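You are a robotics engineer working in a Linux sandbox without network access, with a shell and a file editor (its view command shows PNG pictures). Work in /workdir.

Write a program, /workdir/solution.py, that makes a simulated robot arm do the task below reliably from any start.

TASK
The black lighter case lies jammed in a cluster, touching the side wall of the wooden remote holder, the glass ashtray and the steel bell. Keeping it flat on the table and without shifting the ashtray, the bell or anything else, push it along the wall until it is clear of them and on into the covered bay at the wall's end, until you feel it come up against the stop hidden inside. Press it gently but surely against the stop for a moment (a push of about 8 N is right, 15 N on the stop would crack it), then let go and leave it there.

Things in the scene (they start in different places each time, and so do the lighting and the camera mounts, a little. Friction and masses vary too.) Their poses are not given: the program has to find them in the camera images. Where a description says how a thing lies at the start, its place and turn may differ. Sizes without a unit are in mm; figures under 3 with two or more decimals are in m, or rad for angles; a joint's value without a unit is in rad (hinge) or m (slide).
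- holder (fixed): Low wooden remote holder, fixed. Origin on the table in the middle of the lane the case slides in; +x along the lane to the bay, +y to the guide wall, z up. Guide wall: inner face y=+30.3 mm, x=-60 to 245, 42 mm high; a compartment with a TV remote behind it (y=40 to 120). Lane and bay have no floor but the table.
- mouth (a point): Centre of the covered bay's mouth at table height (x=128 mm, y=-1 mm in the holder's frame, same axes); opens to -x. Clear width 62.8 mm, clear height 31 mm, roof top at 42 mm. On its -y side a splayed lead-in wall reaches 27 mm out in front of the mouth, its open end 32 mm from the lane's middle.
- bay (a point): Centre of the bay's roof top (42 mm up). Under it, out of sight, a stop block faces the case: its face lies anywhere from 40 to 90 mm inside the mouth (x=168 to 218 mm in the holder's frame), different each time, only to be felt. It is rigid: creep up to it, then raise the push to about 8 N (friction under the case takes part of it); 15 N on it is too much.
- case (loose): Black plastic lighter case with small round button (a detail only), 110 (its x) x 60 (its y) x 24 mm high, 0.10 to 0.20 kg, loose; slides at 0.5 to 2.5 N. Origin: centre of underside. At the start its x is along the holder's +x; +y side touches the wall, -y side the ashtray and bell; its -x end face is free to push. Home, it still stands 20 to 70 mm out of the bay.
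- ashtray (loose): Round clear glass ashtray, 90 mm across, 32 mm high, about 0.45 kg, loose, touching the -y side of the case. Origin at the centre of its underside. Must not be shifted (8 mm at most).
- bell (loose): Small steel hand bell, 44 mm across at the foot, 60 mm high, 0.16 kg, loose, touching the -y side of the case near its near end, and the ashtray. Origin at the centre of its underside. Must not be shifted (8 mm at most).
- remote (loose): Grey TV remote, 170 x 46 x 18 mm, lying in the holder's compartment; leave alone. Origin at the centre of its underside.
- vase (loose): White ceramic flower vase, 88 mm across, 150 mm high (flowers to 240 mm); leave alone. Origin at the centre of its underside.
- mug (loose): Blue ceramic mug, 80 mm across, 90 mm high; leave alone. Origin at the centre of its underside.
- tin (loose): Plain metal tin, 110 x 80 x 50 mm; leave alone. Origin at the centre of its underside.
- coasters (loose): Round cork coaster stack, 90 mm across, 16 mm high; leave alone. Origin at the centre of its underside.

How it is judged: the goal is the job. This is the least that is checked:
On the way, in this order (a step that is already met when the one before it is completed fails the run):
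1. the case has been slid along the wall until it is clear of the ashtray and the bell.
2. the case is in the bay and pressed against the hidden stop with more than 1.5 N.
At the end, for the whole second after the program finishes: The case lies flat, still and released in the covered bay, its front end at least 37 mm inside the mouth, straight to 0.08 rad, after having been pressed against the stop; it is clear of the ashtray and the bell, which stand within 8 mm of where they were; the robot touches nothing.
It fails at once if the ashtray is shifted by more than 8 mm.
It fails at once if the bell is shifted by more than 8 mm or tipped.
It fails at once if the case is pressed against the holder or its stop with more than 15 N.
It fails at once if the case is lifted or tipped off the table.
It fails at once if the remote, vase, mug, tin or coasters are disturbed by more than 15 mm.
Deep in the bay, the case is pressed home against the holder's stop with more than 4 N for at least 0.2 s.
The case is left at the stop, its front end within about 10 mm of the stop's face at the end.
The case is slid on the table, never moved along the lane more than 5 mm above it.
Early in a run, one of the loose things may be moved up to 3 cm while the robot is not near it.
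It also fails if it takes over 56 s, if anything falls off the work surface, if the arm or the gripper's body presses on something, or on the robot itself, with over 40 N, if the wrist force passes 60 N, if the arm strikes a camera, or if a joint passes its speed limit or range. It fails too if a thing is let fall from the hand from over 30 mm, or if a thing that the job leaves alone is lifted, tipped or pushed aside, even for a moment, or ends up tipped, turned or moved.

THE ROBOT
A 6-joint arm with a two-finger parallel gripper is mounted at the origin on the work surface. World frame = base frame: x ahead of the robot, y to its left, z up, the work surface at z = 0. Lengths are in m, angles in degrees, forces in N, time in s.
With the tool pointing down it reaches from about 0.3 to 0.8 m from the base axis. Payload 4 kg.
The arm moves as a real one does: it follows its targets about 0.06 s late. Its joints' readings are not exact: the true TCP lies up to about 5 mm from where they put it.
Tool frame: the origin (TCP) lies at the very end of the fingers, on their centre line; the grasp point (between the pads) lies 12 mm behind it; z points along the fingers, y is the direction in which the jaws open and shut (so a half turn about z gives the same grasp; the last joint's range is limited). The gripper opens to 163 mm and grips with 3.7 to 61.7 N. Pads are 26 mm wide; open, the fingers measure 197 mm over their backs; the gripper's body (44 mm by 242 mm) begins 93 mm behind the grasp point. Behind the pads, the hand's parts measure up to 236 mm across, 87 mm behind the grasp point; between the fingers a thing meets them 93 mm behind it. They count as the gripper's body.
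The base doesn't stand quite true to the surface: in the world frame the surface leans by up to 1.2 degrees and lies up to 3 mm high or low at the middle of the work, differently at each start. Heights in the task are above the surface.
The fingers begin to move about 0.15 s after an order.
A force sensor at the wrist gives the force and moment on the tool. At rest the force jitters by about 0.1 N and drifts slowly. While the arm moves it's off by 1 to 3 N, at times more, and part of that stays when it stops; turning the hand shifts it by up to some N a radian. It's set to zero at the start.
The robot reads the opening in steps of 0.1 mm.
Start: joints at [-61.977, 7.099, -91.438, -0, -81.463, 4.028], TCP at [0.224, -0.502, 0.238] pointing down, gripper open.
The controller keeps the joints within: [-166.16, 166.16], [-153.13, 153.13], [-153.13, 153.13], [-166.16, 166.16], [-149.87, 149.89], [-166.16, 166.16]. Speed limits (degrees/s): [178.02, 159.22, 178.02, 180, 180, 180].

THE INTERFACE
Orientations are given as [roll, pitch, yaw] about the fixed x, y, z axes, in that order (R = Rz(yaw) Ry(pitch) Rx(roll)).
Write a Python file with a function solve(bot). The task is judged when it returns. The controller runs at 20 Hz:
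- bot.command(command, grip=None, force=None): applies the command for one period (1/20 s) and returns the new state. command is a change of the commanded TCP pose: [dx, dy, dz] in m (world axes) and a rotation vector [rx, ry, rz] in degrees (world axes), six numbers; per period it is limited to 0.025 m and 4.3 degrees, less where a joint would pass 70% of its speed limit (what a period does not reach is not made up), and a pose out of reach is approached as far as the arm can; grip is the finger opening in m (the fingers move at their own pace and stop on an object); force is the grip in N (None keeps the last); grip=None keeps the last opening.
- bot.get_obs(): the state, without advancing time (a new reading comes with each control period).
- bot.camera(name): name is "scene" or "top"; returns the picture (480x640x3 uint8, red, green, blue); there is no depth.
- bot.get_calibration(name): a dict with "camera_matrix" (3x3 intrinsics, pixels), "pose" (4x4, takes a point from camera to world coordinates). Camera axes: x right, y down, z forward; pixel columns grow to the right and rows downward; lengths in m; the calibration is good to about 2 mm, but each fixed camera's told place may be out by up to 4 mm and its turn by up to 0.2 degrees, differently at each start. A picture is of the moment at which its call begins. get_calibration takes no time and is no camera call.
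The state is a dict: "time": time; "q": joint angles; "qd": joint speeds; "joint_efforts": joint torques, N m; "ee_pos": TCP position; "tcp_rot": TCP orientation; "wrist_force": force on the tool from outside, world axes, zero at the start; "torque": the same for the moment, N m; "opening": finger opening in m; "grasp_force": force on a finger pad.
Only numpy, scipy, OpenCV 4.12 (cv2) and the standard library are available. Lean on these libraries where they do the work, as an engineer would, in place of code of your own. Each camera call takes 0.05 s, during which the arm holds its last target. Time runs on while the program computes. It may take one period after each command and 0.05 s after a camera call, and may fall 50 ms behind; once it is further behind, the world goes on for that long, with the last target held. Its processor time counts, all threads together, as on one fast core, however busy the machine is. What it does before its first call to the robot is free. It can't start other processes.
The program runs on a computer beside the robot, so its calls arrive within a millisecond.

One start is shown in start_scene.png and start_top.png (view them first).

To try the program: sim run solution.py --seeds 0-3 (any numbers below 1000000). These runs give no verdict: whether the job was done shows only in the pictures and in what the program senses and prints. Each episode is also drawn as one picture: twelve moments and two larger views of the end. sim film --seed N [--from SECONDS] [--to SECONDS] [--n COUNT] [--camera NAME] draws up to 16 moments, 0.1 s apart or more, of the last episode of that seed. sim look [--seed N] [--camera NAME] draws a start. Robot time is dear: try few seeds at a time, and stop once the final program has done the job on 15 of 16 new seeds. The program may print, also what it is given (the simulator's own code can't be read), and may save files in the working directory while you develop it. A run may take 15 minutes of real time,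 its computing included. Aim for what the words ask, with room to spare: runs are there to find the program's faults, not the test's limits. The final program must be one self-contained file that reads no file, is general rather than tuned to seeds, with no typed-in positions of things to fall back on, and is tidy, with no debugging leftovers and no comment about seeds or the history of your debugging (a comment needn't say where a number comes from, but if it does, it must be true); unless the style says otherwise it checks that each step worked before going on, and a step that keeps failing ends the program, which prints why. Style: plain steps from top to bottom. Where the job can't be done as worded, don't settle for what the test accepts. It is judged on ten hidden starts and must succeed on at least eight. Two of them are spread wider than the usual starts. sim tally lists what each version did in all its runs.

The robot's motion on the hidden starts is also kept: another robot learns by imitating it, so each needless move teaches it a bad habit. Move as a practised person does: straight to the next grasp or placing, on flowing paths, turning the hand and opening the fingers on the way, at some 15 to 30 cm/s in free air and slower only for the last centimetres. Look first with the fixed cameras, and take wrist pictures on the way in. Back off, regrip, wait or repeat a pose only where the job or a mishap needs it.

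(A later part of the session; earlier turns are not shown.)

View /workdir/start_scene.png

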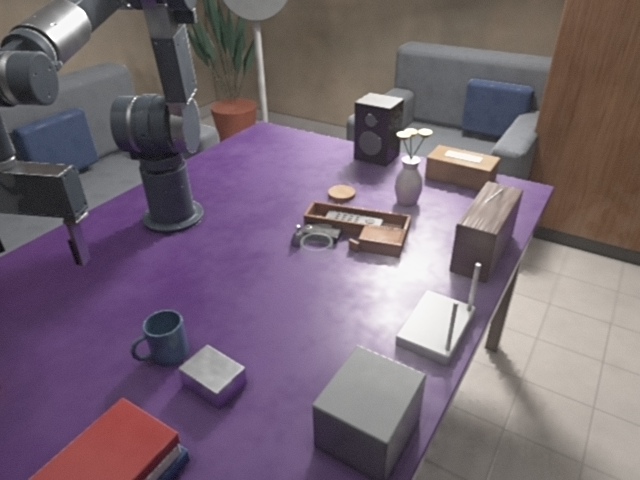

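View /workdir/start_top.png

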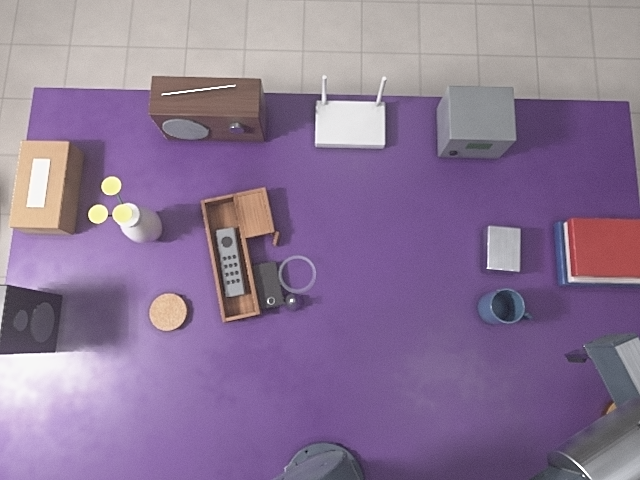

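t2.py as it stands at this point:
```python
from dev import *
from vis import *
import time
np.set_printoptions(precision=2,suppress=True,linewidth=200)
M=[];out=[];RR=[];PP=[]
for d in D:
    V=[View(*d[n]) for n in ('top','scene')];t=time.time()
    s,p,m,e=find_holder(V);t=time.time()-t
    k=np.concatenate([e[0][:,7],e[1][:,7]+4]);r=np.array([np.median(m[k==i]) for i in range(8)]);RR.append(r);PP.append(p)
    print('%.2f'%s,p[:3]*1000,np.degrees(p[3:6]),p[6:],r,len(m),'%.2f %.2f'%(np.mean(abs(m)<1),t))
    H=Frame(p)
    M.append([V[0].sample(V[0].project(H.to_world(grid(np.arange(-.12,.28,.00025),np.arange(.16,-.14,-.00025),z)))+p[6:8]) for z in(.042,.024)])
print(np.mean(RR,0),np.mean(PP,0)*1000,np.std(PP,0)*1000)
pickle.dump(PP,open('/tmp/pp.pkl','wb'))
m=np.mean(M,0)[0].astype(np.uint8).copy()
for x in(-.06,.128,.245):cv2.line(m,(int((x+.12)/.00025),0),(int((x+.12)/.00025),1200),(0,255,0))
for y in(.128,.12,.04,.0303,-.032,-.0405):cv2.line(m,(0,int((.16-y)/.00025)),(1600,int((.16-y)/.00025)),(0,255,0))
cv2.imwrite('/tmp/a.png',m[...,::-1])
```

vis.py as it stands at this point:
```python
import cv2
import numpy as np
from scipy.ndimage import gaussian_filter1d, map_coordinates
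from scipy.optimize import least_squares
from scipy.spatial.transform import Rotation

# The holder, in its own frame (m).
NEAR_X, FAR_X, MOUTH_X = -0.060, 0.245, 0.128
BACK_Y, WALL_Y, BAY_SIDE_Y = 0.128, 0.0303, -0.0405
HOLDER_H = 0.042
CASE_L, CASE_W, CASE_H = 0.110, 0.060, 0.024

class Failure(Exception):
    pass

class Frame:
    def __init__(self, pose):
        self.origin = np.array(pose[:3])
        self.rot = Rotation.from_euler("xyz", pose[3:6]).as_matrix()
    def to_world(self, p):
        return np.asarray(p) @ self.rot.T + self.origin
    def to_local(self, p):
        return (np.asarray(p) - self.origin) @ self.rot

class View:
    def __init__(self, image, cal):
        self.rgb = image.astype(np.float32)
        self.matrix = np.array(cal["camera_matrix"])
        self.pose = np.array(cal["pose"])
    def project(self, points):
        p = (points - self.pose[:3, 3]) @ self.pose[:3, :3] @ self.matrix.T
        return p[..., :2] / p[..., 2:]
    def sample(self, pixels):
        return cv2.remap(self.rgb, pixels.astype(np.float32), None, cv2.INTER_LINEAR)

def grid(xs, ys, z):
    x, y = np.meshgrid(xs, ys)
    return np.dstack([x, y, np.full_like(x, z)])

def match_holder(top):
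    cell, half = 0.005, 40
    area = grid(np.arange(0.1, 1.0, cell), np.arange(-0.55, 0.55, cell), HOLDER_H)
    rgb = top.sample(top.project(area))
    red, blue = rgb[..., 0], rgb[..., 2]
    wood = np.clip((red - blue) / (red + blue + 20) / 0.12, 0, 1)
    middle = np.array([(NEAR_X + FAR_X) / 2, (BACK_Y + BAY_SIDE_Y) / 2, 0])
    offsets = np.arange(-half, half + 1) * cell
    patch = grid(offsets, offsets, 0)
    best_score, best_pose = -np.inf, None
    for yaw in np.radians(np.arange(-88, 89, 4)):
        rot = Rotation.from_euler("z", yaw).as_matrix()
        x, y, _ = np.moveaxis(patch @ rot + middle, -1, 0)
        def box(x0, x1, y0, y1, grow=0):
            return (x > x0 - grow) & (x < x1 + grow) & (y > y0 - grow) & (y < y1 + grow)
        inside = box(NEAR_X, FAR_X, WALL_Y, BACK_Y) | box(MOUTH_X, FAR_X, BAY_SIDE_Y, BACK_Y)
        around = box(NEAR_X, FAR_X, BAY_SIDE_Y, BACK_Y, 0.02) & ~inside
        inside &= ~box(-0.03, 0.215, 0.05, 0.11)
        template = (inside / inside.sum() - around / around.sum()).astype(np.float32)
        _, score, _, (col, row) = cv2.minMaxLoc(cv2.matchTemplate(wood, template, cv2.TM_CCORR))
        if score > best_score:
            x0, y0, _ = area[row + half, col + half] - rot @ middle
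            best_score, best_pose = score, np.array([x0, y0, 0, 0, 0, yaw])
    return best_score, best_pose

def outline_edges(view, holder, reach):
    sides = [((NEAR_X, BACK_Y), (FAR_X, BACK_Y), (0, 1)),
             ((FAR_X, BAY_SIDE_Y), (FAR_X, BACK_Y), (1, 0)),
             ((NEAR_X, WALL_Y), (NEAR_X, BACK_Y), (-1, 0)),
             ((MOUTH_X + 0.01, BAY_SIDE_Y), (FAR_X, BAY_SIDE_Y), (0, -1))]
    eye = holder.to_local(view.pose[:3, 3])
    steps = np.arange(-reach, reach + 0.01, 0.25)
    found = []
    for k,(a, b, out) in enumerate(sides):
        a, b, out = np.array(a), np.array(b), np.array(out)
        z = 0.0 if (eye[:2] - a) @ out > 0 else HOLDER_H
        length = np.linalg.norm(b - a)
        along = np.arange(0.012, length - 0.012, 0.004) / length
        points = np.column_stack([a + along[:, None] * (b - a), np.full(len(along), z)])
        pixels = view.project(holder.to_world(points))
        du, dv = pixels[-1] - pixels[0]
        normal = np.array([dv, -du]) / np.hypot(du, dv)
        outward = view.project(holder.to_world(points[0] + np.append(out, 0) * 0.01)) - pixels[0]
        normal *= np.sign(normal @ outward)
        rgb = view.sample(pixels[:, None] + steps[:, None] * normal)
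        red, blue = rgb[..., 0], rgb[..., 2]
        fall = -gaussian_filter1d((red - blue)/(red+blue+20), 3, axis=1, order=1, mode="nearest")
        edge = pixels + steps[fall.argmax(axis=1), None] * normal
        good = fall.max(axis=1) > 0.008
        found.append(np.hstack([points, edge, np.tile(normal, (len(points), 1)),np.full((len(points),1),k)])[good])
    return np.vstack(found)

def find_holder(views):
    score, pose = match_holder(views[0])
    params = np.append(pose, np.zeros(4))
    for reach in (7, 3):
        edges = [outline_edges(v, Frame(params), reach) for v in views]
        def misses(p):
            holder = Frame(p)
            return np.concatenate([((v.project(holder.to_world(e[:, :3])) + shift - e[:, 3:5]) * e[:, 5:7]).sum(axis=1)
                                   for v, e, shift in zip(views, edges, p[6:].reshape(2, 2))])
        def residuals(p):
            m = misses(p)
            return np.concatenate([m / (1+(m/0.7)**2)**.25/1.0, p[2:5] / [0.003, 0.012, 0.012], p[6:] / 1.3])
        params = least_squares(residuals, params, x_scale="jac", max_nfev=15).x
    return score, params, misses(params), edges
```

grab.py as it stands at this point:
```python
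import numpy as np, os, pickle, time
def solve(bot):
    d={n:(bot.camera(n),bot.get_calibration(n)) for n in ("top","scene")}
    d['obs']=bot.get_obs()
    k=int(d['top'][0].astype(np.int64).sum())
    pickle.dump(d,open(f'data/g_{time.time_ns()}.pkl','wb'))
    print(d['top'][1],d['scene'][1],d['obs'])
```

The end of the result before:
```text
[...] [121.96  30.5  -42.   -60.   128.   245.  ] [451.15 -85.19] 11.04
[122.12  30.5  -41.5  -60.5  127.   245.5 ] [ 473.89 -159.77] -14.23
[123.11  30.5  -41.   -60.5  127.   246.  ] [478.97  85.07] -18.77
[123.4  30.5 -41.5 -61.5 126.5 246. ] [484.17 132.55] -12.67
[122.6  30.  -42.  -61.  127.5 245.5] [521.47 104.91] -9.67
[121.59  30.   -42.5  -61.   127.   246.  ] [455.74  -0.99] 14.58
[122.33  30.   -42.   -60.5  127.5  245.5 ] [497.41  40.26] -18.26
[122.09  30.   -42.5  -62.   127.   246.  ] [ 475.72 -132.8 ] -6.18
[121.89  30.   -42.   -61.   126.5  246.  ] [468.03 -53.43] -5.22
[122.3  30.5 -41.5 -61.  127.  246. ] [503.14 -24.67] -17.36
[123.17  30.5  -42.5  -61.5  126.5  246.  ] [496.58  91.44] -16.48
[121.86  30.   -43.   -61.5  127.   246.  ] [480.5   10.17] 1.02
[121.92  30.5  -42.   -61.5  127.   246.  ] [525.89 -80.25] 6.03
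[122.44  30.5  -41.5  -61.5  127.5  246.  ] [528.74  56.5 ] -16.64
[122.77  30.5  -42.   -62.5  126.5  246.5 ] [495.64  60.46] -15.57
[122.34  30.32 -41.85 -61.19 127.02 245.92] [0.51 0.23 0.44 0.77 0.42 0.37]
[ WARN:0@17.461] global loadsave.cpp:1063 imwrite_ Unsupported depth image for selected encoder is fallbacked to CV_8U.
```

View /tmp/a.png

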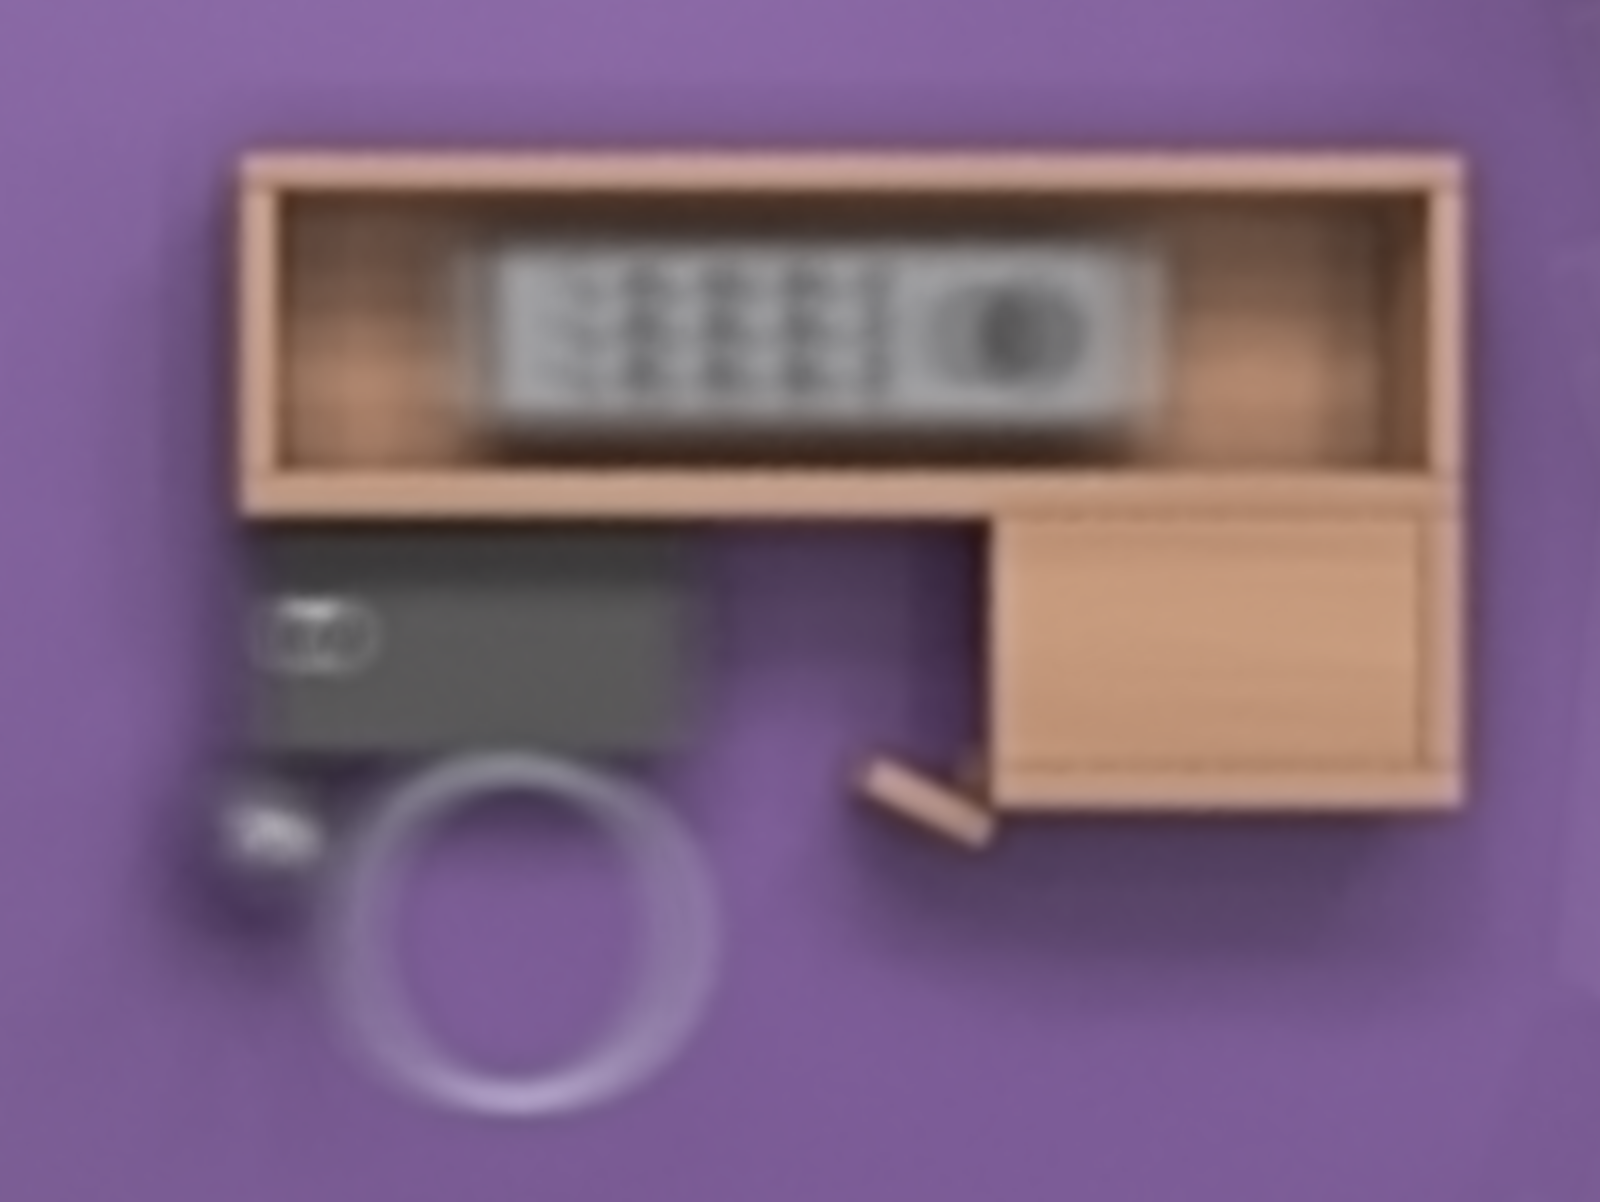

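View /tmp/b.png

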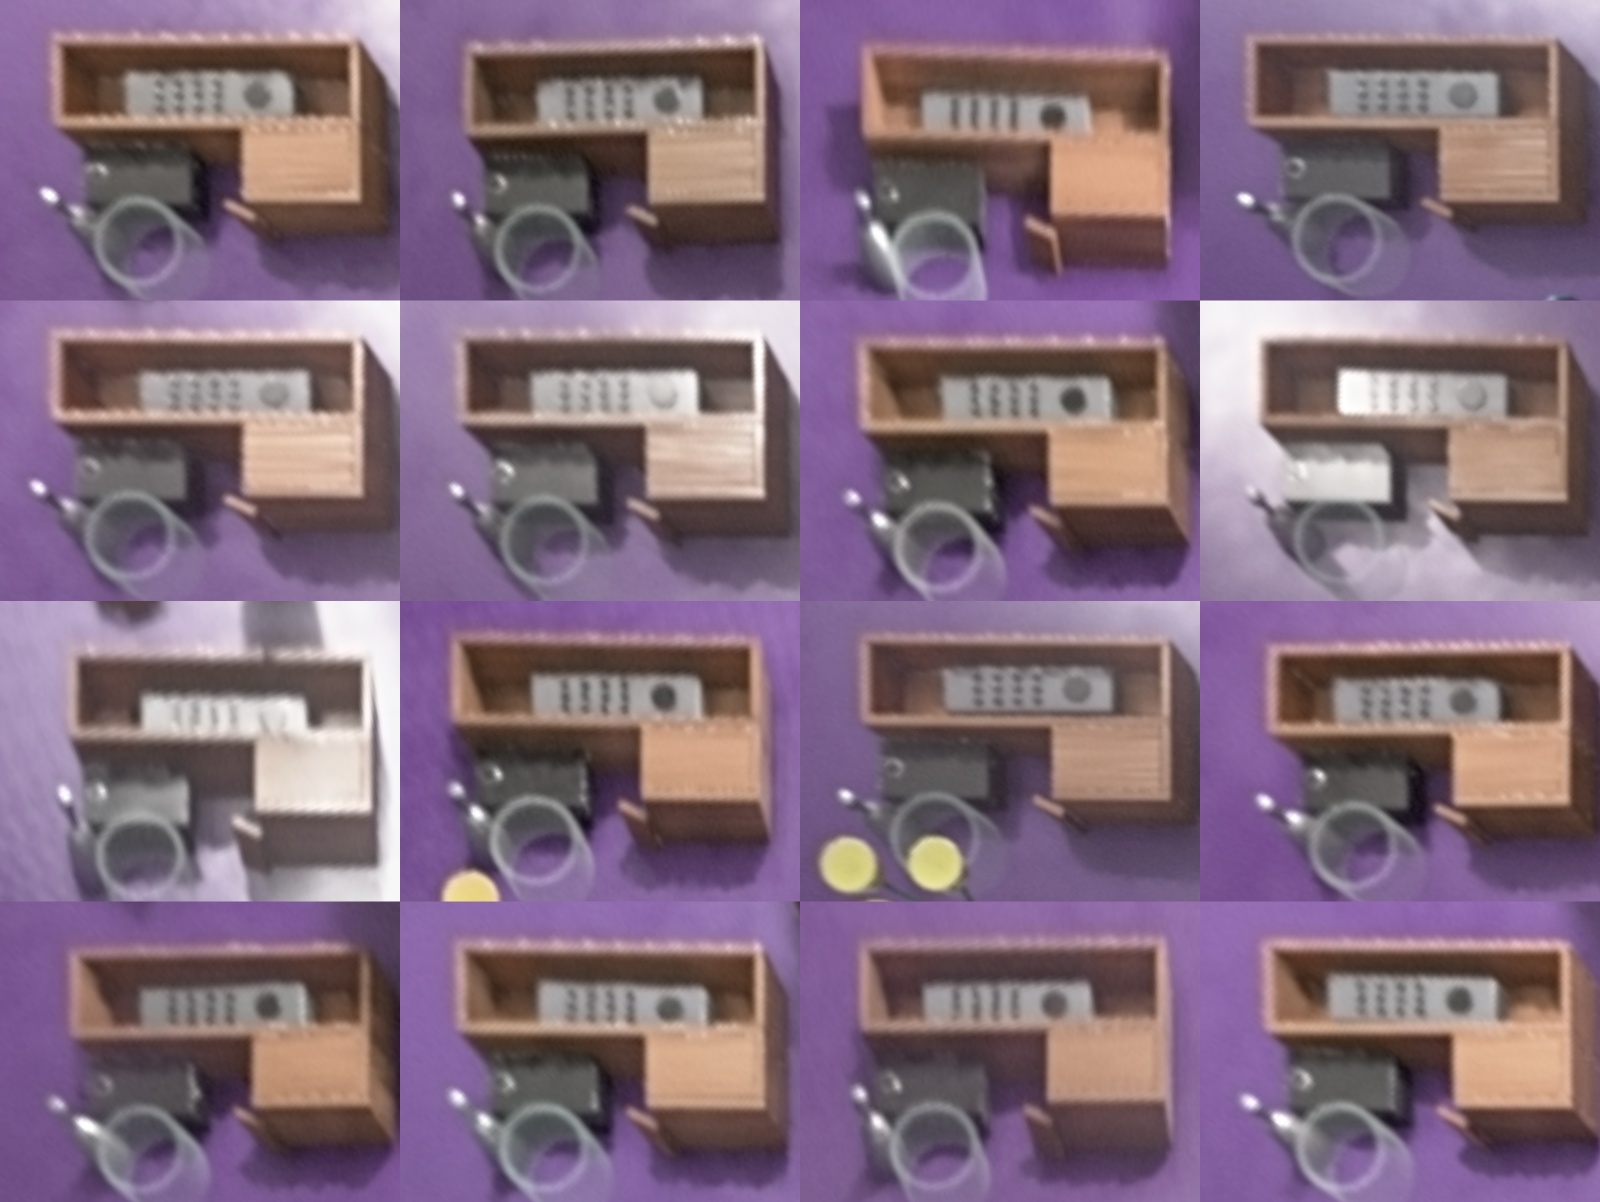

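```bash
cd /workdir; sed -i 's/0.128, 0.0303, -0.0405/0.1205, 0.0303, -0.0415/' vis.py; python3 t2.py 2>/dev/null
```

```text
0.89 [521.68  20.33  -0.76] [ -2.14   0.07 -14.71] [ 1.68 -2.24 -0.51 -0.47] [-1.68  1.01  0.34 -0.44  0.12  0.25  2.27  0.29] 288 0.72 0.14
0.91 [464.2  -41.25  -1.36] [-3.13 -1.63  3.16] [ 0.82 -1.29 -0.21  2.52] [-0.11 -0.29  0.1  -2.44  0.08  0.68  1.08  0.39] 264 0.79 0.14
0.88 [492.98  39.73  -0.2 ] [-2.37  0.54 17.93] [-0.9   0.16 -0.89  1.49] [-0.11  2.49  0.34 -2.12  0.14 -2.13 -0.55  0.37] 288 0.75 0.13
0.89 [ 468.07 -151.08    2.25] [ -0.14  -0.29 -18.19] [ 0.95 -0.19  0.34 -0.19] [ 0.38 -0.29 -0.62  0.52  0.12   nan  0.01  0.19] 201 0.87 0.14
0.89 [511.57  92.14   1.01] [  0.46   0.33 -16.8 ] [ 0.08  0.41  1.01 -0.2 ] [ 0.23 -0.17 -0.81  2.39  0.04   nan  0.09   nan] 227 0.90 0.10
0.88 [496.93   6.88  -4.43] [ -0.1    0.62 -10.58] [ 1.18  0.91  0.56 -1.68] [0.2  0.09 2.99 0.72 0.04  nan 0.07  nan] 202 0.91 0.10
0.90 [508.74  54.46  -4.61] [-2.19 -0.29 -8.35] [ 1.93 -0.89  0.38 -0.59] [ 0.2  -0.01  0.2   1.58  0.1   0.01  0.99  0.38] 288 0.82 0.11
0.90 [467.83 -90.91   4.68] [-0.5  -0.17 -5.37] [-0.8  -1.23  0.09  2.41] [-0.27 -0.29 -1.68 -1.96  0.1   0.54  0.47   nan] 232 0.84 0.10
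0.90 [503.92 144.67  -1.7 ] [ 0.46  0.46 11.73] [-1.23  0.07 -0.29  1.59] [ 0.12 -0.18 -0.42  1.11  0.05   nan   nan   nan] 180 0.90 0.12
0.89 [448.59 -91.61   3.62] [-2.6   1.04 12.79] [ 1.16 -1.71 -0.51 -0.44] [-1.31  0.06  0.04 -0.79  0.08  0.02  0.02  0.45] 281 0.76 0.14
0.88 [ 476.25 -157.23    3.54] [ -1.38  -1.13 -14.69] [0.13 0.17 0.25 2.49] [-0.21 -0.17 -0.45 -2.04  0.25   nan  0.14  1.02] 211 0.80 0.14
0.87 [475.82  82.45  -6.08] [ -2.59  -0.47 -18.28] [ 1.84 -1.1  -0.33  0.35] [ 0.13 -0.19  0.01  1.94  0.17  0.1   1.57  1.69] 288 0.75 0.08
0.87 [483.69 127.49  -4.11] [ -2.35   0.33 -10.94] [ 1.02 -0.15 -0.15  0.51] [ 0.39 -1.05  0.09  0.38  0.09  0.02  0.01  0.51] 288 0.77 0.14
0.88 [515.61 111.03  -3.87] [ -1.78  -0.77 -10.02] [ 0.69 -1.58 -1.18  1.29] [-0.09  1.15  0.57 -1.65  0.05  0.19  0.4   0.18] 287 0.86 0.09
0.90 [456.72  -9.26  -1.49] [-0.32  0.06 15.22] [ 0.28 -0.27 -0.2  -0.54] [ 0.27 -1.2  -0.07  1.01 -0.04  0.6  -0.02   nan] 209 0.76 0.10
0.87 [496.17  44.59  -1.31] [ -2.35  -0.4  -18.34] [ 0.75 -1.08 -0.79  2.02] [-0.12 -0.09  0.04 -1.88  0.12  0.13  0.24  0.5 ] 288 0.86 0.09
0.88 [ 476.33 -130.13    3.52] [-2.49  0.4  -5.89] [ 0.67  0.53 -0.26  0.88] [-0.13 -0.92 -0.06 -2.85  0.12 -0.18 -1.    0.88] 288 0.78 0.16
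0.91 [470.48 -53.     2.89] [-0.97 -1.99 -5.5 ] [-0.67  0.41  0.21  3.35] [-0.14 -0.06 -0.26 -1.55  0.23 -0.08  0.08  0.15] 208 0.90 0.14
0.89 [501.65 -22.36   0.21] [ -1.12  -1.99 -17.76] [-0.1  -1.05 -1.38  1.81] [-0.12  0.    0.09 -2.23  0.18 -0.01  0.09  0.04] 287 0.85 0.09
0.88 [493.77  88.26  -1.76] [ -1.75  -0.31 -14.91] [ 1.53 -0.79  0.82 -0.1 ] [ 0.07 -0.29  0.01 -0.04 -0.01  0.14  2.34  0.18] 287 0.76 0.13
0.90 [478.32  12.97  -2.06] [-2.93 -0.66  1.43] [ 0.79 -0.99 -1.21  1.01] [ 0.01  1.73 -0.08  0.82  0.16  0.09 -0.12  0.72] 244 0.92 0.07
0.88 [533.32 -87.36  -2.74] [0.32 0.48 6.39] [ 0.35  0.26  0.16 -0.56] [ 0.2  -0.03 -0.33  1.19  0.     nan   nan   nan] 162 0.83 0.08
0.89 [525.44  59.97   2.08] [ -2.04  -1.19 -16.83] [ 0.58 -1.59 -1.45  2.07] [-0.12 -0.   -0.08 -2.01  0.22  0.04  0.12  0.48] 277 0.91 0.10
0.89 [501.43  54.23  -4.62] [  0.66  -0.02 -15.28] [ 0.55  0.55  0.41 -1.36] [0.07 0.14 2.55 0.75 0.07  nan 0.    nan] 226 0.92 0.11
[-0.09  0.06  0.1  -0.4   0.1    nan   nan   nan] [ 490.4     4.38   -0.72  -24.24   -5.05 -111.84  552.81 -528.47 -212.33  736.05] [  22.14   86.53    3.04   20.66   14.04  201.14  832.36  850.13  666.23 1337.89]
```

```bash
cd /workdir; python3 - <<'E'
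s=open('vis.py').read()
s=s[:s.index('def outline_edges')]
s+='''
RIM=0.008
# Upper edges of the holder: the two ends and the direction in which the wood falls away.
OUTER_EDGES = [((NEAR_X, BACK_Y), (FAR_X, BACK_Y), (0, 1)),
               ((FAR_X, BAY_SIDE_Y), (FAR_X, BACK_Y), (1, 0)),
               ((NEAR_X, WALL_Y), (NEAR_X, BACK_Y), (-1, 0)),
               ((MOUTH_X, BAY_SIDE_Y), (FAR_X, BAY_SIDE_Y), (0, -1)),
               ((NEAR_X, WALL_Y), (MOUTH_X, WALL_Y), (0, -1)),
               ((MOUTH_X, BAY_SIDE_Y), (MOUTH_X, WALL_Y), (-1, 0))]
INNER_EDGES = [((NEAR_X, BACK_Y - RIM), (FAR_X, BACK_Y - RIM), (0, -1)),
               ((NEAR_X + RIM, WALL_Y), (NEAR_X + RIM, BACK_Y), (1, 0))]
def find_edges(view, holder, edges, weights, reach):
    steps = np.arange(-reach, reach + 0.01, 0.2)
    found = []
    for k,(a, b, out) in enumerate(edges):
        a, b = np.append(a, HOLDER_H), np.append(b, HOLDER_H)
        length = np.linalg.norm(b - a)
        points = a + np.arange(0.014, length - 0.014, 0.004)[:, None] * (b - a) / length
        pixels = view.project(holder.to_world(points))
        du, dv = pixels[-1] - pixels[0]
        normal = np.array([dv, -du]) / np.hypot(du, dv)
        outward = view.project(holder.to_world(points[0] + np.append(out, 0) * 0.01)) - pixels[0]
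        normal *= np.sign(normal @ outward)
        profiles = view.sample(pixels[:, None] + steps[:, None] * normal) @ weights
        fall = -gaussian_filter1d(profiles, 3, axis=1, order=1, mode="nearest")
        edge = pixels + steps[fall.argmax(axis=1), None] * normal
        found.append(np.hstack([points, edge, np.tile(normal, (len(points), 1)),np.full((len(points),1),k)])[fall.max(axis=1) > 1.2])
    return np.vstack(found)

def find_holder(views):
    top,scene=views
    score, pose = match_holder(top)
    params = np.append(pose, np.zeros(4))
    eye = Frame(pose).to_local(scene.pose[:3, 3])[:2]
    facing = [(a, b, out) for a, b, out in OUTER_EDGES + INNER_EDGES if (eye - a) @ out > 0.3]
    for r1,r2 in ((5,0),(3,5),(3,2.4)):
        edges = [find_edges(top, Frame(params), OUTER_EDGES, [1,0,-1], r1)]
        if r2: edges.append(find_edges(scene, Frame(params), facing, [.4,.5,.1], r2))
        def misses(p):
            holder = Frame(p)
            return np.concatenate([((v.project(holder.to_world(e[:, :3])) + shift - e[:, 3:5]) * e[:, 5:7]).sum(axis=1)
                                   for v, e, shift in zip(views, edges, p[6:].reshape(2, 2))])
        def residuals(p):
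            m = misses(p)
            return np.concatenate([np.arctan(m/.7)*.7/.7, p[2:5] / [0.0025, 0.008, 0.008], p[6:] / 1.2])
        params = least_squares(residuals, params, x_scale="jac", max_nfev=15).x
    return score, params, misses(params), edges
'''
open('vis.py','w').write(s)
s=open('t2.py').read().replace('+4]','+6]').replace('range(8)','range(11)')
open('t2.py','w').write(s)
E
python3 t2.py 2>/dev/null
```

```text
0.89 [523.    22.22   7.73] [  0.73  -0.18 -16.53] [-1.26 -1.12  0.79  1.46] [-0.18 -0.16 -0.26 -0.02 -0.23 -0.45 -0.06 -0.04  0.19 -0.11 -0.04] 377 1.00 0.13
0.91 [466.3  -43.78   2.95] [-0.08 -1.15  3.23] [-0.23 -0.3   0.58  2.12] [-0.22  0.01  0.01 -0.16 -0.15 -0.22  0.03 -0.06 -0.04 -0.01 -0.11] 377 1.00 0.10
0.88 [491.4   38.4    2.54] [ 0.29  0.72 17.89] [-1.06 -0.26 -0.25  1.99] [-0.24 -0.12  0.02 -0.14 -0.15 -0.28 -0.15  0.13 -0.04   nan   nan] 327 1.00 0.10
0.89 [ 465.37 -146.56    7.98] [  0.6    0.22 -19.65] [-1.72 -0.61  0.37  0.08] [-0.05 -0.32 -0.54  0.02 -0.17 -0.49 -0.   -0.15  0.19  0.02  0.11] 377 0.99 0.13
0.89 [509.48 100.31   6.72] [ -0.1    0.37 -17.08] [-0.04  0.34  0.67  0.33] [-0.26 -0.11 -0.09 -0.35 -0.23 -0.29 -0.12  0.08  0.12 -0.07  0.21] 377 1.00 0.08
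0.88 [486.88  10.83   7.12] [  0.72  -0.26 -11.02] [-0.88 -0.16  1.81  1.15] [-0.16 -0.22 -0.14 -0.03 -0.23 -0.37  0.03  0.03  0.07 -0.06 -0.05] 376 1.00 0.09
0.90 [509.96  56.56   3.93] [ 0.85 -0.   -8.87] [-1.    0.3   0.36  1.62] [-0.23 -0.07  0.06 -0.19 -0.17 -0.34 -0.03 -0.14  0.09 -0.07 -0.04] 377 1.00 0.12
0.90 [470.15 -94.71   9.43] [ 0.37  0.96 -4.99] [-1.7   1.14  0.75  0.68] [-0.07 -0.25 -0.21 -0.2  -0.16 -0.38 -0.15  0.04 -0.14 -0.09  0.21] 377 1.00 0.09
0.90 [498.91 154.01   3.74] [ 0.47 -0.01 11.26] [-0.14  0.41  0.98  2.42] [-0.24 -0.1   0.08 -0.31 -0.3  -0.15 -0.08  0.15 -0.09 -0.07   nan] 312 1.00 0.07
0.89 [448.43 -85.24   4.9 ] [-0.27  0.58 10.89] [-0.27 -0.61 -0.36  0.26] [-0.26  0.02  0.17 -0.32 -0.33 -0.22 -0.06  0.12 -0.07 -0.04   nan] 343 0.99 0.08
0.88 [ 475.75 -160.17    5.98] [  0.02   0.45 -14.36] [-0.73  1.05  1.65  1.01] [-0.24 -0.05 -0.14 -0.18 -0.37 -0.35 -0.07 -0.13  0.13  0.    0.01] 376 1.00 0.09
0.87 [478.38  84.98   3.74] [  0.02  -0.48 -18.97] [-0.59 -0.05  0.49  2.49] [-0.26 -0.08  0.08 -0.31 -0.33 -0.26 -0.01  0.06  0.14 -0.05 -0.06] 367 1.00 0.10
0.87 [479.42 133.24   5.04] [  0.46  -1.06 -13.01] [-0.33 -1.43 -1.46  1.35] [-0.21 -0.02  0.1  -0.23 -0.28 -0.2   0.21  0.13 -0.09 -0.7    nan] 261 0.99 0.07
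0.88 [518.14 103.92   5.91] [ 0.34  0.32 -9.82] [-0.85 -0.67  0.05  1.93] [-0.36 -0.12 -0.06 -0.21 -0.42 -0.06  0.    0.04  0.09 -0.11 -0.03] 377 1.00 0.10
0.90 [454.52  -0.31   4.57] [-0.32 -0.44 14.47] [ 0.12 -0.06  0.51  1.6 ] [-0.27 -0.08 -0.03 -0.14 -0.13 -0.22  0.06  0.09 -0.1  -0.02   nan] 343 1.00 0.10
0.87 [496.92  38.73   3.58] [  0.93   0.11 -18.42] [-1.34  0.04  0.98  1.93] [-0.29 -0.04 -0.12 -0.12 -0.32 -0.14  0.   -0.13  0.13 -0.   -0.14] 376 1.00 0.14
0.88 [ 470.81 -130.97    8.34] [-0.75 -0.02 -6.31] [ 0.19 -1.06  0.64  0.47] [-0.23 -0.16 -0.13 -0.3  -0.27 -0.26 -0.12 -0.01  0.18 -0.1    nan] 327 1.00 0.13
0.91 [469.6  -56.72   4.08] [ 0.92 -0.17 -5.42] [-2.04  0.92  0.71  2.01] [-0.15 -0.2  -0.02 -0.06 -0.06 -0.41 -0.14 -0.15  0.04  0.08  0.02] 370 0.97 0.13
0.89 [499.14 -26.31   2.87] [  0.58  -0.35 -17.63] [-1.24 -1.35 -0.01  1.13] [-0.08 -0.01  0.01 -0.09 -0.14 -0.38  0.05 -0.22  0.17  0.   -0.11] 377 1.00 0.11
0.88 [496.16  91.94   6.  ] [  0.46  -0.85 -16.92] [-0.37  0.4   1.33  1.99] [-0.35  0.01 -0.15 -0.43 -0.27 -0.18 -0.03 -0.05  0.02 -0.09 -0.19] 358 1.00 0.11
0.90 [479.01  11.02   5.41] [-0.33 -0.69  0.84] [0.07 0.09 0.91 2.12] [-0.27 -0.03 -0.1  -0.31 -0.26 -0.15 -0.01 -0.04  0.15 -0.06  0.03] 377 1.00 0.08
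0.88 [522.69 -81.6    7.36] [-0.26  0.37  5.88] [-0.81 -0.38  1.27  1.74] [-0.12 -0.3  -0.26 -0.08 -0.28 -0.48 -0.06  0.15 -0.04  0.01   nan] 343 1.00 0.11
0.89 [525.05  54.95   7.93] [ -0.11   0.64 -16.66] [-0.93 -0.64  0.04  1.55] [-0.16 -0.22 -0.18 -0.25 -0.24 -0.17 -0.06 -0.02  0.2  -0.03  0.05] 377 1.00 0.12
0.89 [492.71  61.95   8.26] [ -0.28  -0.72 -15.78] [ 0.28 -0.24  1.01  1.59] [-0.2  -0.22 -0.16 -0.39 -0.4  -0.38 -0.07 -0.1   0.16 -0.18 -0.05] 377 1.00 0.08
[-0.21 -0.12 -0.09 -0.2  -0.25 -0.29 -0.04 -0.01  0.06   nan   nan] [ 488.67    5.7     5.67    3.83   -1.2  -121.41 -701.9  -177.14  575.71 1458.23] [ 21.49  87.56   1.98   7.99   9.78 201.51 632.96 685.93 682.77 675.02]
```

```bash
cd /workdir; python3 - <<'E'
s=open('vis.py').read()
s=s.replace("np.zeros(4))","np.zeros(6))").replace("+ shift - e[:, 3:5]) * e[:, 5:7]).sum(axis=1)","+ shift[:2] - e[:, 3:5]) * e[:, 5:7]).sum(axis=1)+shift[2]").replace("reshape(2, 2)","reshape(2, 3)").replace("np.arctan(m/.7)*.7/.7","np.arctan(m/.7)*.7")
open('vis.py','w').write(s)
E
python3 t2.py 2>/dev/null | cut -c1-110;  python3 t2.py 2>/dev/null | tail -2
```

```text
0.89 [525.72  24.03   1.44] [  0.54  -0.16 -16.49] [-0.55 -0.74  0.45 -0.16 -0.19 -0.11] [-0.01 -0.09 -0.29  0
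0.91 [466.89 -42.61  -0.66] [-0.15 -1.04  3.24] [ 0.28 -0.4   0.25  0.12  0.89  0.53] [-0.02 -0.01 -0.1  -0.07
0.88 [493.27  39.75  -0.89] [ 0.27  0.74 17.87] [-0.69  0.15  0.24 -0.12  0.7   0.71] [-0.   -0.04 -0.09  0.08
0.89 [ 466.59 -145.07    2.64] [  0.58   0.19 -19.63] [-1.04 -0.67  0.33 -0.42 -0.8  -0.48] [ 0.13 -0.17 -0.56
0.89 [510.87 101.3    1.01] [ -0.17   0.33 -17.09] [ 0.18  0.31  0.34  0.11 -0.62 -0.63] [ 0.02 -0.06 -0.06 -0
0.88 [489.68  12.87   1.2 ] [  0.53  -0.21 -11.  ] [-0.1   0.3   0.4   0.93 -0.34 -0.15] [ 0.03 -0.11 -0.29 -0
0.90 [511.    57.74  -0.19] [ 0.64  0.03 -8.86] [-0.57  0.23  0.31 -0.04  0.11  0.29] [ 0.02  0.04 -0.02 -0.01
0.90 [470.47 -92.31   2.64] [ 0.36  0.88 -5.02] [-0.68  0.76  0.41  0.32 -0.74 -0.11] [-0.   -0.21 -0.36  0.01
0.90 [500.28 154.72  -0.92] [-0.05  0.3  11.28] [-0.09  0.46  0.38  0.47  0.68  0.94] [-0.09  0.04 -0.06 -0.15
0.89 [451.87 -83.52   0.18] [-0.18  0.55 10.93] [ 0.53  0.36  0.31  0.52 -0.42 -0.29] [ 0.01  0.17  0.07 -0.02
0.88 [ 477.45 -158.66    0.17] [  0.15   0.52 -14.31] [ 0.16  1.23  0.36  0.95 -0.3  -0.19] [ 0.07  0.01 -0.1 
0.87 [480.03  86.71  -1.19] [ -0.15  -0.32 -18.91] [0.05 0.08 0.39 0.1  0.8  0.74] [-0.1   0.07  0.12 -0.11 -0
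0.87 [484.59 134.95  -0.45] [ -0.36  -0.71 -12.97] [ 0.28  0.07  0.47 -0.01  0.97  0.92] [-0.05  0.01 -0.06 -0
0.88 [519.72 105.21   0.17] [ 0.12  0.36 -9.82] [-0.55 -0.59  0.41 -0.59  0.24  0.17] [-0.05  0.13 -0.1  -0.21
0.90 [455.47   0.27   0.15] [-0.35 -0.38 14.48] [ 0.29 -0.03  0.29  0.05  0.15  0.16] [-0.02  0.09  0.09 -0.01
0.87 [498.95  40.59  -0.74] [  0.71   0.18 -18.37] [-0.59  0.37  0.33  0.54  0.37  0.5 ] [-0.04  0.19 -0.12 -0
0.88 [ 477.58 -128.98    1.51] [-0.44  0.02 -6.24] [ 1.22  0.89  0.37  1.55 -0.23 -0.06] [ 0.08 -0.06 -0.23 -0
0.91 [470.46 -53.76  -0.7 ] [ 0.83 -0.05 -5.34] [-0.82  0.84  0.35  0.48  0.49  0.91] [ 0.06 -0.01 -0.08  0.01
0.89 [500.41 -25.03  -0.29] [  0.4   -0.31 -17.6 ] [-0.72 -1.17  0.25 -0.7   0.06  0.1 ] [-0.07 -0.04  0.15 -0
0.88 [498.51  94.23   0.09] [  0.3   -0.73 -16.86] [0.41 0.67 0.45 1.05 0.34 0.32] [ 0.05  0.12 -0.05 -0.17  0
0.90 [480.19  12.21   0.19] [-0.46 -0.62  0.86] [0.57 0.06 0.33 0.54 0.54 0.51] [-0.09  0.08 -0.   -0.24  0.16
0.88 [525.32 -79.36   1.14] [-0.26  0.35  5.89] [ 0.21 -0.    0.39  0.67  0.02  0.2 ] [-0.01 -0.22 -0.38  0.  
0.89 [526.77  56.15   1.55] [ -0.28   0.58 -16.67] [-0.48 -0.59  0.41 -0.73 -0.14 -0.07] [ 0.03  0.03 -0.19  0
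0.89 [494.81  63.26   1.52] [ -0.38  -0.71 -15.78] [ 0.71 -0.07  0.42  0.49 -0.09 -0.25] [-0.02 -0.11 -0.15 -0
[-0.   -0.01 -0.12 -0.05  0.04  0.08 -0.02 -0.05  0.05   nan   nan] [ 490.7     7.28    0.4     1.6    -0.16 -
0.89 [494.81  63.26   1.52] [ -0.38  -0.71 -15.78] [ 0.71 -0.07  0.42  0.49 -0.09 -0.25] [-0.02 -0.11 -0.15 -0.12  0.06 -0.03  0.09 -0.02  0.19  0.01 -0.11] 377 1.00 0.09
[-0.   -0.01 -0.12 -0.05  0.04  0.08 -0.02 -0.05  0.05   nan   nan] [ 490.7     7.28    0.4     1.6    -0.16 -121.03  -83.37  105.31  360.43  255.91  103.67  194.12] [ 21.46  87.37   1.08   7.     8.83 201.36 566.63 569.3   63.06 555.19 500.63 440.39]
```

```bash
cd /workdir; cat > solution.py <<'E'
"""Push the lighter case along the holder's wall into the bay and press it against the stop.

The shut fingers come down behind the case and push on its end face. The holder is found with
both fixed cameras, the hidden stop with the wrist force sensor. Units: m, s, N, rad.
"""
import cv2
import numpy as np
from scipy.interpolate import BPoly
from scipy.ndimage import gaussian_filter1d
from scipy.optimize import least_squares
from scipy.spatial.transform import Rotation

PERIOD = 0.05

# The holder in its own frame, and the case.
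NEAR_X, MOUTH_X, FAR_X = -0.060, 0.128, 0.245
BAY_SIDE_Y, WALL_Y, BACK_Y = -0.0415, 0.0303, 0.1205
HOLDER_H, RIM = 0.042, 0.008
STOP_MIN_X, STOP_MAX_X = 0.168, 0.218
CASE_L, CASE_H = 0.110, 0.024

# Upper edges of the holder: both ends, and the direction in which the wood falls away.
OUTER_EDGES = [((NEAR_X, BACK_Y), (FAR_X, BACK_Y), (0, 1)),
               ((FAR_X, BAY_SIDE_Y), (FAR_X, BACK_Y), (1, 0)),
               ((NEAR_X, WALL_Y), (NEAR_X, BACK_Y), (-1, 0)),
               ((MOUTH_X, BAY_SIDE_Y), (FAR_X, BAY_SIDE_Y), (0, -1)),
               ((NEAR_X, WALL_Y), (MOUTH_X, WALL_Y), (0, -1)),
               ((MOUTH_X, BAY_SIDE_Y), (MOUTH_X, WALL_Y), (-1, 0))]
INNER_EDGES = [((NEAR_X, BACK_Y - RIM), (FAR_X, BACK_Y - RIM), (0, -1)),
               ((NEAR_X + RIM, WALL_Y), (NEAR_X + RIM, BACK_Y), (1, 0))]

# The push.
FINGER_BACK = 0.017          # from the TCP to the pushing face of the shut fingers
PUSH_Y, PUSH_Z = 0.001, 0.012
HAND_SKEW = np.radians(3)    # the finger's outer corner leads, which steers the case to the wall
PLACE_ERROR = 0.010          # allowance for camera and arm errors along the lane
TRAVEL_Z = 0.27              # above the flowers
PRESS_FORCE = 8.0


class Failure(Exception):
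    """A step did not work; the message says why."""


class Frame:
    """A rigid frame given as x, y, z, roll, pitch, yaw."""

    def __init__(self, pose):
        self.origin = np.array(pose[:3])
        self.rot = Rotation.from_euler("xyz", pose[3:6]).as_matrix()

    def to_world(self, points):
        return np.asarray(points) @ self.rot.T + self.origin

    def to_local(self, points):
        return (np.asarray(points) - self.origin) @ self.rot


class View:
    """One picture from a fixed camera, with its calibration."""

    def __init__(self, bot, name):
        self.rgb = bot.camera(name).astype(np.float32)
        calibration = bot.get_calibration(name)
        self.matrix = np.array(calibration["camera_matrix"])
        self.pose = np.array(calibration["pose"])

    def project(self, points):
        rays = (points - self.pose[:3, 3]) @ self.pose[:3, :3] @ self.matrix.T
        return rays[..., :2] / rays[..., 2:]

    def sample(self, pixels):
        return cv2.remap(self.rgb, pixels.astype(np.float32), None, cv2.INTER_LINEAR)


def grid(xs, ys, z):
    x, y = np.meshgrid(xs, ys)
    return np.dstack([x, y, np.full_like(x, z)])


def match_holder(top):
    """Rough pose of the holder: its outline matched to the wood colour in the top picture."""
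    cell, half = 0.005, 40
    area = grid(np.arange(0.1, 1.0, cell), np.arange(-0.55, 0.55, cell), HOLDER_H)
    red, _, blue = cv2.split(top.sample(top.project(area)))
    wood = np.clip((red - blue) / (red + blue + 20) / 0.12, 0, 1)
    middle = np.array([(NEAR_X + FAR_X) / 2, (BAY_SIDE_Y + BACK_Y) / 2, 0])
    offsets = np.arange(-half, half + 1) * cell
    patch = grid(offsets, offsets, 0)

    def box(points, x0, x1, y0, y1):
        x, y = points[..., 0], points[..., 1]
        return (x > x0) & (x < x1) & (y > y0) & (y < y1)

    best_score, best_pose = -np.inf, None
    for yaw in np.radians(np.arange(-88, 89, 4)):
        rot = Rotation.from_euler("z", yaw).as_matrix()
        p = patch @ rot + middle
        body = box(p, NEAR_X, FAR_X, WALL_Y, BACK_Y) | box(p, MOUTH_X, FAR_X, BAY_SIDE_Y, BACK_Y)
        around = box(p, NEAR_X - 0.02, FAR_X + 0.02, BAY_SIDE_Y - 0.02, BACK_Y + 0.02) & ~body
        body &= ~box(p, NEAR_X + 0.03, FAR_X - 0.03, WALL_Y + 0.02, BACK_Y - 0.01)  # the remote
        template = (body / body.sum() - around / around.sum()).astype(np.float32)
        _, score, _, (col, row) = cv2.minMaxLoc(cv2.matchTemplate(wood, template, cv2.TM_CCORR))
        if score > best_score:
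            x, y, _ = area[row + half, col + half] - rot @ middle
            best_score, best_pose = score, [x, y, 0, 0, 0, yaw]
    if best_score < 0.55:
        raise Failure("the holder is not to be seen in the top picture")
    return best_pose


def trace_edges(view, holder, edges, colour, reach):
    """Search `reach` pixels across each edge for the steepest fall of a mix of the colours.

    Returns points on the edges (holder frame), the pixels found and the edges' image normals.
    """
    steps = np.arange(-reach, reach + 0.01, 0.2)
    found = []
    for a, b, out in edges:
        a, b = np.append(a, HOLDER_H), np.append(b, HOLDER_H)
        length = np.linalg.norm(b - a)
        points = a + np.arange(0.014, length - 0.014, 0.004)[:, None] * (b - a) / length
        pixels = view.project(holder.to_world(points))
        du, dv = pixels[-1] - pixels[0]
        normal = np.array([dv, -du]) / np.hypot(du, dv)
        outside = view.project(holder.to_world(points[0] + 0.01 * np.append(out, 0)))
        normal *= np.sign(normal @ (outside - pixels[0]))
        profiles = view.sample(pixels[:, None] + steps[:, None] * normal) @ colour
        fall = -gaussian_filter1d(profiles, 3, axis=1, order=1, mode="nearest")
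        seen = pixels + steps[fall.argmax(axis=1), None] * normal
        rows = np.hstack([points, seen, np.tile(normal, (len(points), 1))])
        found.append(rows[fall.max(axis=1) > 1.2])
    return np.hsplit(np.vstack(found), [3, 5])


def find_holder(top, scene):
    """Full pose of the holder, the table's lean included, fitted to its edges in both pictures.

    The unknowns are the pose, a small image shift per camera (calibration error) and the
    distance by which blur moves the edges outward.
    """
    unknowns = np.append(match_holder(top), np.zeros(5))
    eye = Frame(unknowns).to_local(scene.pose[:3, 3])[:2]
    facing = [(a, b, out) for a, b, out in OUTER_EDGES + INNER_EDGES if (eye - a) @ out > 0.3]

    def misses(u, traces):
        holder = Frame(u)
        return np.concatenate([
            ((view.project(holder.to_world(points)) + shift - seen) * normals).sum(axis=1) + u[10]
            for view, shift, (points, seen, normals) in zip((top, scene), (u[6:8], u[8:10]), traces)])

    def residuals(u, traces):
        robust = 0.7 * np.arctan(misses(u, traces) / 0.7)
        return np.concatenate([robust, u[2:5] / [0.0025, 0.008, 0.008], u[6:] / 1.2])

    for top_reach, scene_reach in ((5, None), (3, 5), (3, 2.4)):
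        traces = [trace_edges(top, Frame(unknowns), OUTER_EDGES, [1, 0, -1], top_reach)]
        if scene_reach:
            traces.append(trace_edges(scene, Frame(unknowns), facing, [0.4, 0.5, 0.1], scene_reach))
        unknowns = least_squares(residuals, unknowns, args=(traces,), x_scale="jac", max_nfev=15).x
    if np.sum(np.abs(misses(unknowns, traces[:1])) < 1.0) < 120:
        raise Failure("the holder's edges do not fit the top picture")
    return Frame(unknowns)


def find_case(top, holder):
    """Holder x of the case's rear face: the case is the grey stretch of the lane."""
    cell = 0.001
    xs = np.arange(NEAR_X - 0.07, MOUTH_X - 0.004, cell)
    lane = holder.to_world(grid(xs, np.arange(-0.018, 0.019, 0.002), CASE_H))
    rgb = top.sample(top.project(lane))
    grey = (np.ptp(rgb, axis=2) < 0.18 * rgb.max(axis=2)).mean(axis=0)
    cells = round(CASE_L / cell)
    cover = np.convolve(grey, np.ones(cells) / cells, mode="valid")
    if cover.max() < 0.7:
        raise Failure("the case is not to be seen in the lane")
    return xs[:len(cover)][cover > cover.max() - 0.01].mean()


class Hand:
    """Keeps track of the commanded pose and of the latest state."""

    def __init__(self, bot):
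        self.bot = bot
        self.state = bot.get_obs()
        self.pos = np.array(self.state["ee_pos"])
        self.rot = Rotation.from_euler("xyz", self.state["tcp_rot"], degrees=True)

    def step(self, pos, rot=None):
        rot = self.rot if rot is None else rot
        turn = (rot * self.rot.inv()).as_rotvec(degrees=True)
        self.state = self.bot.command([*(pos - self.pos), *turn], grip=0.0, force=40.0)
        self.pos, self.rot = np.array(pos), rot

    @property
    def force(self):
        return np.array(self.state["wrist_force"])


def paced(points, limits, accel, v0=0.0, v1=0.0):
    """Points one period apart along a polyline, within speed limits and an acceleration."""
    s = np.append(0, np.cumsum(np.linalg.norm(np.diff(points, axis=0), axis=1)))
    v = np.array(np.broadcast_to(limits, s.shape), float)
    v[0], v[-1] = v0, v1
    v = np.sqrt((v ** 2 + 2 * accel * np.abs(s[:, None] - s)).min(axis=1))
    t = np.append(0, np.cumsum(2 * np.diff(s) / (v[1:] + v[:-1])))
    ticks = np.linspace(0, t[-1], int(np.ceil(t[-1] / PERIOD)) + 1)[1:]
    return np.column_stack([np.interp(ticks, t, axis) for axis in points.T])


def solve(bot):
    top, scene = View(bot, "top"), View(bot, "scene")
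    holder = find_holder(top, scene)
    rear_x = find_case(top, holder)
    print(holder.origin, Rotation.from_matrix(holder.rot).as_euler("xyz", degrees=True), rear_x)
    bot.holder = holder
    hand = Hand(bot)
    lane = holder.rot[:, 0]
    turns = [(Rotation.from_matrix(holder.rot) * Rotation.from_euler("xz", [np.pi, HAND_SKEW + side]) * hand.rot.inv()).as_rotvec()
             for side in (-np.pi / 2, np.pi / 2)]
    turn = min(turns, key=np.linalg.norm)
    start_rot = hand.rot
    behind = holder.to_world([rear_x - FINGER_BACK - 0.018, PUSH_Y, PUSH_Z])
    ctrl = np.array([hand.pos, [*(0.4 * hand.pos + 0.6 * behind)[:2], TRAVEL_Z], [*behind[:2], TRAVEL_Z], behind])
    curve = BPoly(ctrl[:, None], [0, 1])(np.linspace(0, 1, 300))
    path = paced(curve, np.interp(curve[:, 2], [0.03, 0.12], [0.05, 0.28]), 0.6)
    for i, p in enumerate(path):
        f = min(1, (i + 1) / (0.7 * len(path)))
        hand.step(p, Rotation.from_rotvec(turn * f * f * (3 - 2 * f)) * start_rot)
        if i in (20, 28, 34): bot.snap()
    for _ in range(6): hand.step(hand.pos)
    bot.snap()
    end = holder.to_world([STOP_MIN_X - CASE_L - FINGER_BACK - PLACE_ERROR, PUSH_Y + 0.001, PUSH_Z - 0.001])
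    f0 = hand.force
    for p in paced(np.linspace(hand.pos, end, 200), 0.05, 0.15, v1=0.008):
        hand.step(p)
        if (f0 - hand.force) @ lane > 8: print("jam"); return
    hist = []
    for i in range(220):
        hand.step(hand.pos + lane * 0.008 * PERIOD)
        hist.append(-hand.force @ lane)
        if i > 8 and hist[-1] - np.median(hist[-15:-3]) > 2: break
    for _ in range(8): hand.step(hand.pos)
    for _ in range(40):
        hand.step(hand.pos + lane * np.clip((8 - (f0 - hand.force) @ lane) * 2e-5, -1e-4, 1e-4))
    bot.snap()
    for _ in range(12): hand.step(hand.pos - lane * 0.001)
    for _ in range(10): hand.step(hand.pos)
    for _ in range(12): hand.step(hand.pos + [0, 0, 0.006])
E
cat > wrap.py <<'E'
# development only: builds logged.py = solution.py + a recording proxy
s=open('solution.py').read().replace('def solve(bot)','def _solve(bot)')
s+='''
import pickle, time
class _P:
    def __init__(s,b): s.b=b; s.L=[]; s.S=[]; s.C=[]
    def command(s,c,**k):
        o=s.b.command(c,**k); s.L.append((np.array(c),o)); return o
    def camera(s,n):
        im=s.b.camera(n); s.C.append((n,s.b.get_obs()['time'],im,s.b.get_calibration(n))); return im
    def snap(s): s.camera('top'); s.camera('scene')
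    def __getattr__(s,k): return getattr(s.b,k)
_fh=find_holder
_H=[]
def find_holder(*a):
    h=_fh(*a); _H.append((h.origin,h.rot)); return h
def solve(bot):
    p=_P(bot); o0=bot.get_obs()
    try: _solve(p)
    finally:
        n='logs/%d.pkl'%(time.time_ns()//1000%10**11); print(n)
        pickle.dump(dict(L=p.L,C=p.C,H=_H,o0=o0),open(n,'wb'))
'''
open('logged.py','w').write(s)
E
cat > show.py <<'E'
import pickle,sys,numpy as np
np.set_printoptions(precision=2,suppress=True,linewidth=200,floatmode='fixed')
d=pickle.load(open(sys.argv[1],'rb'));o,R=d['H'][0];p=np.array(d['o0']['ee_pos']);k=int(sys.argv[2]) if len(sys.argv)>2 else 1
for i,(c,s) in enumerate(d['L']):
    p=p+c[:3]
    F=s['wrist_force']@R
    if i%k==0 or F[0]<-4.5: print('%.2f'%s['time'],(p-o)@R*1000,(s['ee_pos']-p)@R*1000,F,s['torque']@R,'%.1f'%(s['opening']*1000))
E
mkdir -p logs; python3 wrap.py; sim run logged.py --seeds 0-1
```

```text
seed 0: ran (18.13 s, 0.08 s of it while the program computed)
  peaks (forces smoothed over 0.04 s; joint_speed as a share of its limit): {'wrist_N': 10.25, 'joint_speed': 0.36}
  printed:
    [ 0.46604469 -0.14419626  0.00345836] [  0.5796034    0.22354022 -19.62925129] -0.04449999999999993
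    logs/15993248919.pkl
seed 1: ran (15.95 s, 0.15 s of it while the program computed)
  peaks (forces smoothed over 0.04 s; joint_speed as a share of its limit): {'wrist_N': 10.77, 'joint_speed': 0.24}
  printed:
    [ 0.49345519  0.03942514 -0.00130868] [ 0.27102892  0.75013019 17.85809509] -0.05699999999999994
    logs/15991761696.pkl
seed 0 drawn, picture: /workdir/pics/film_26_0.png
seed 1 drawn, picture: /workdir/pics/film_26_1.png
2 run
```

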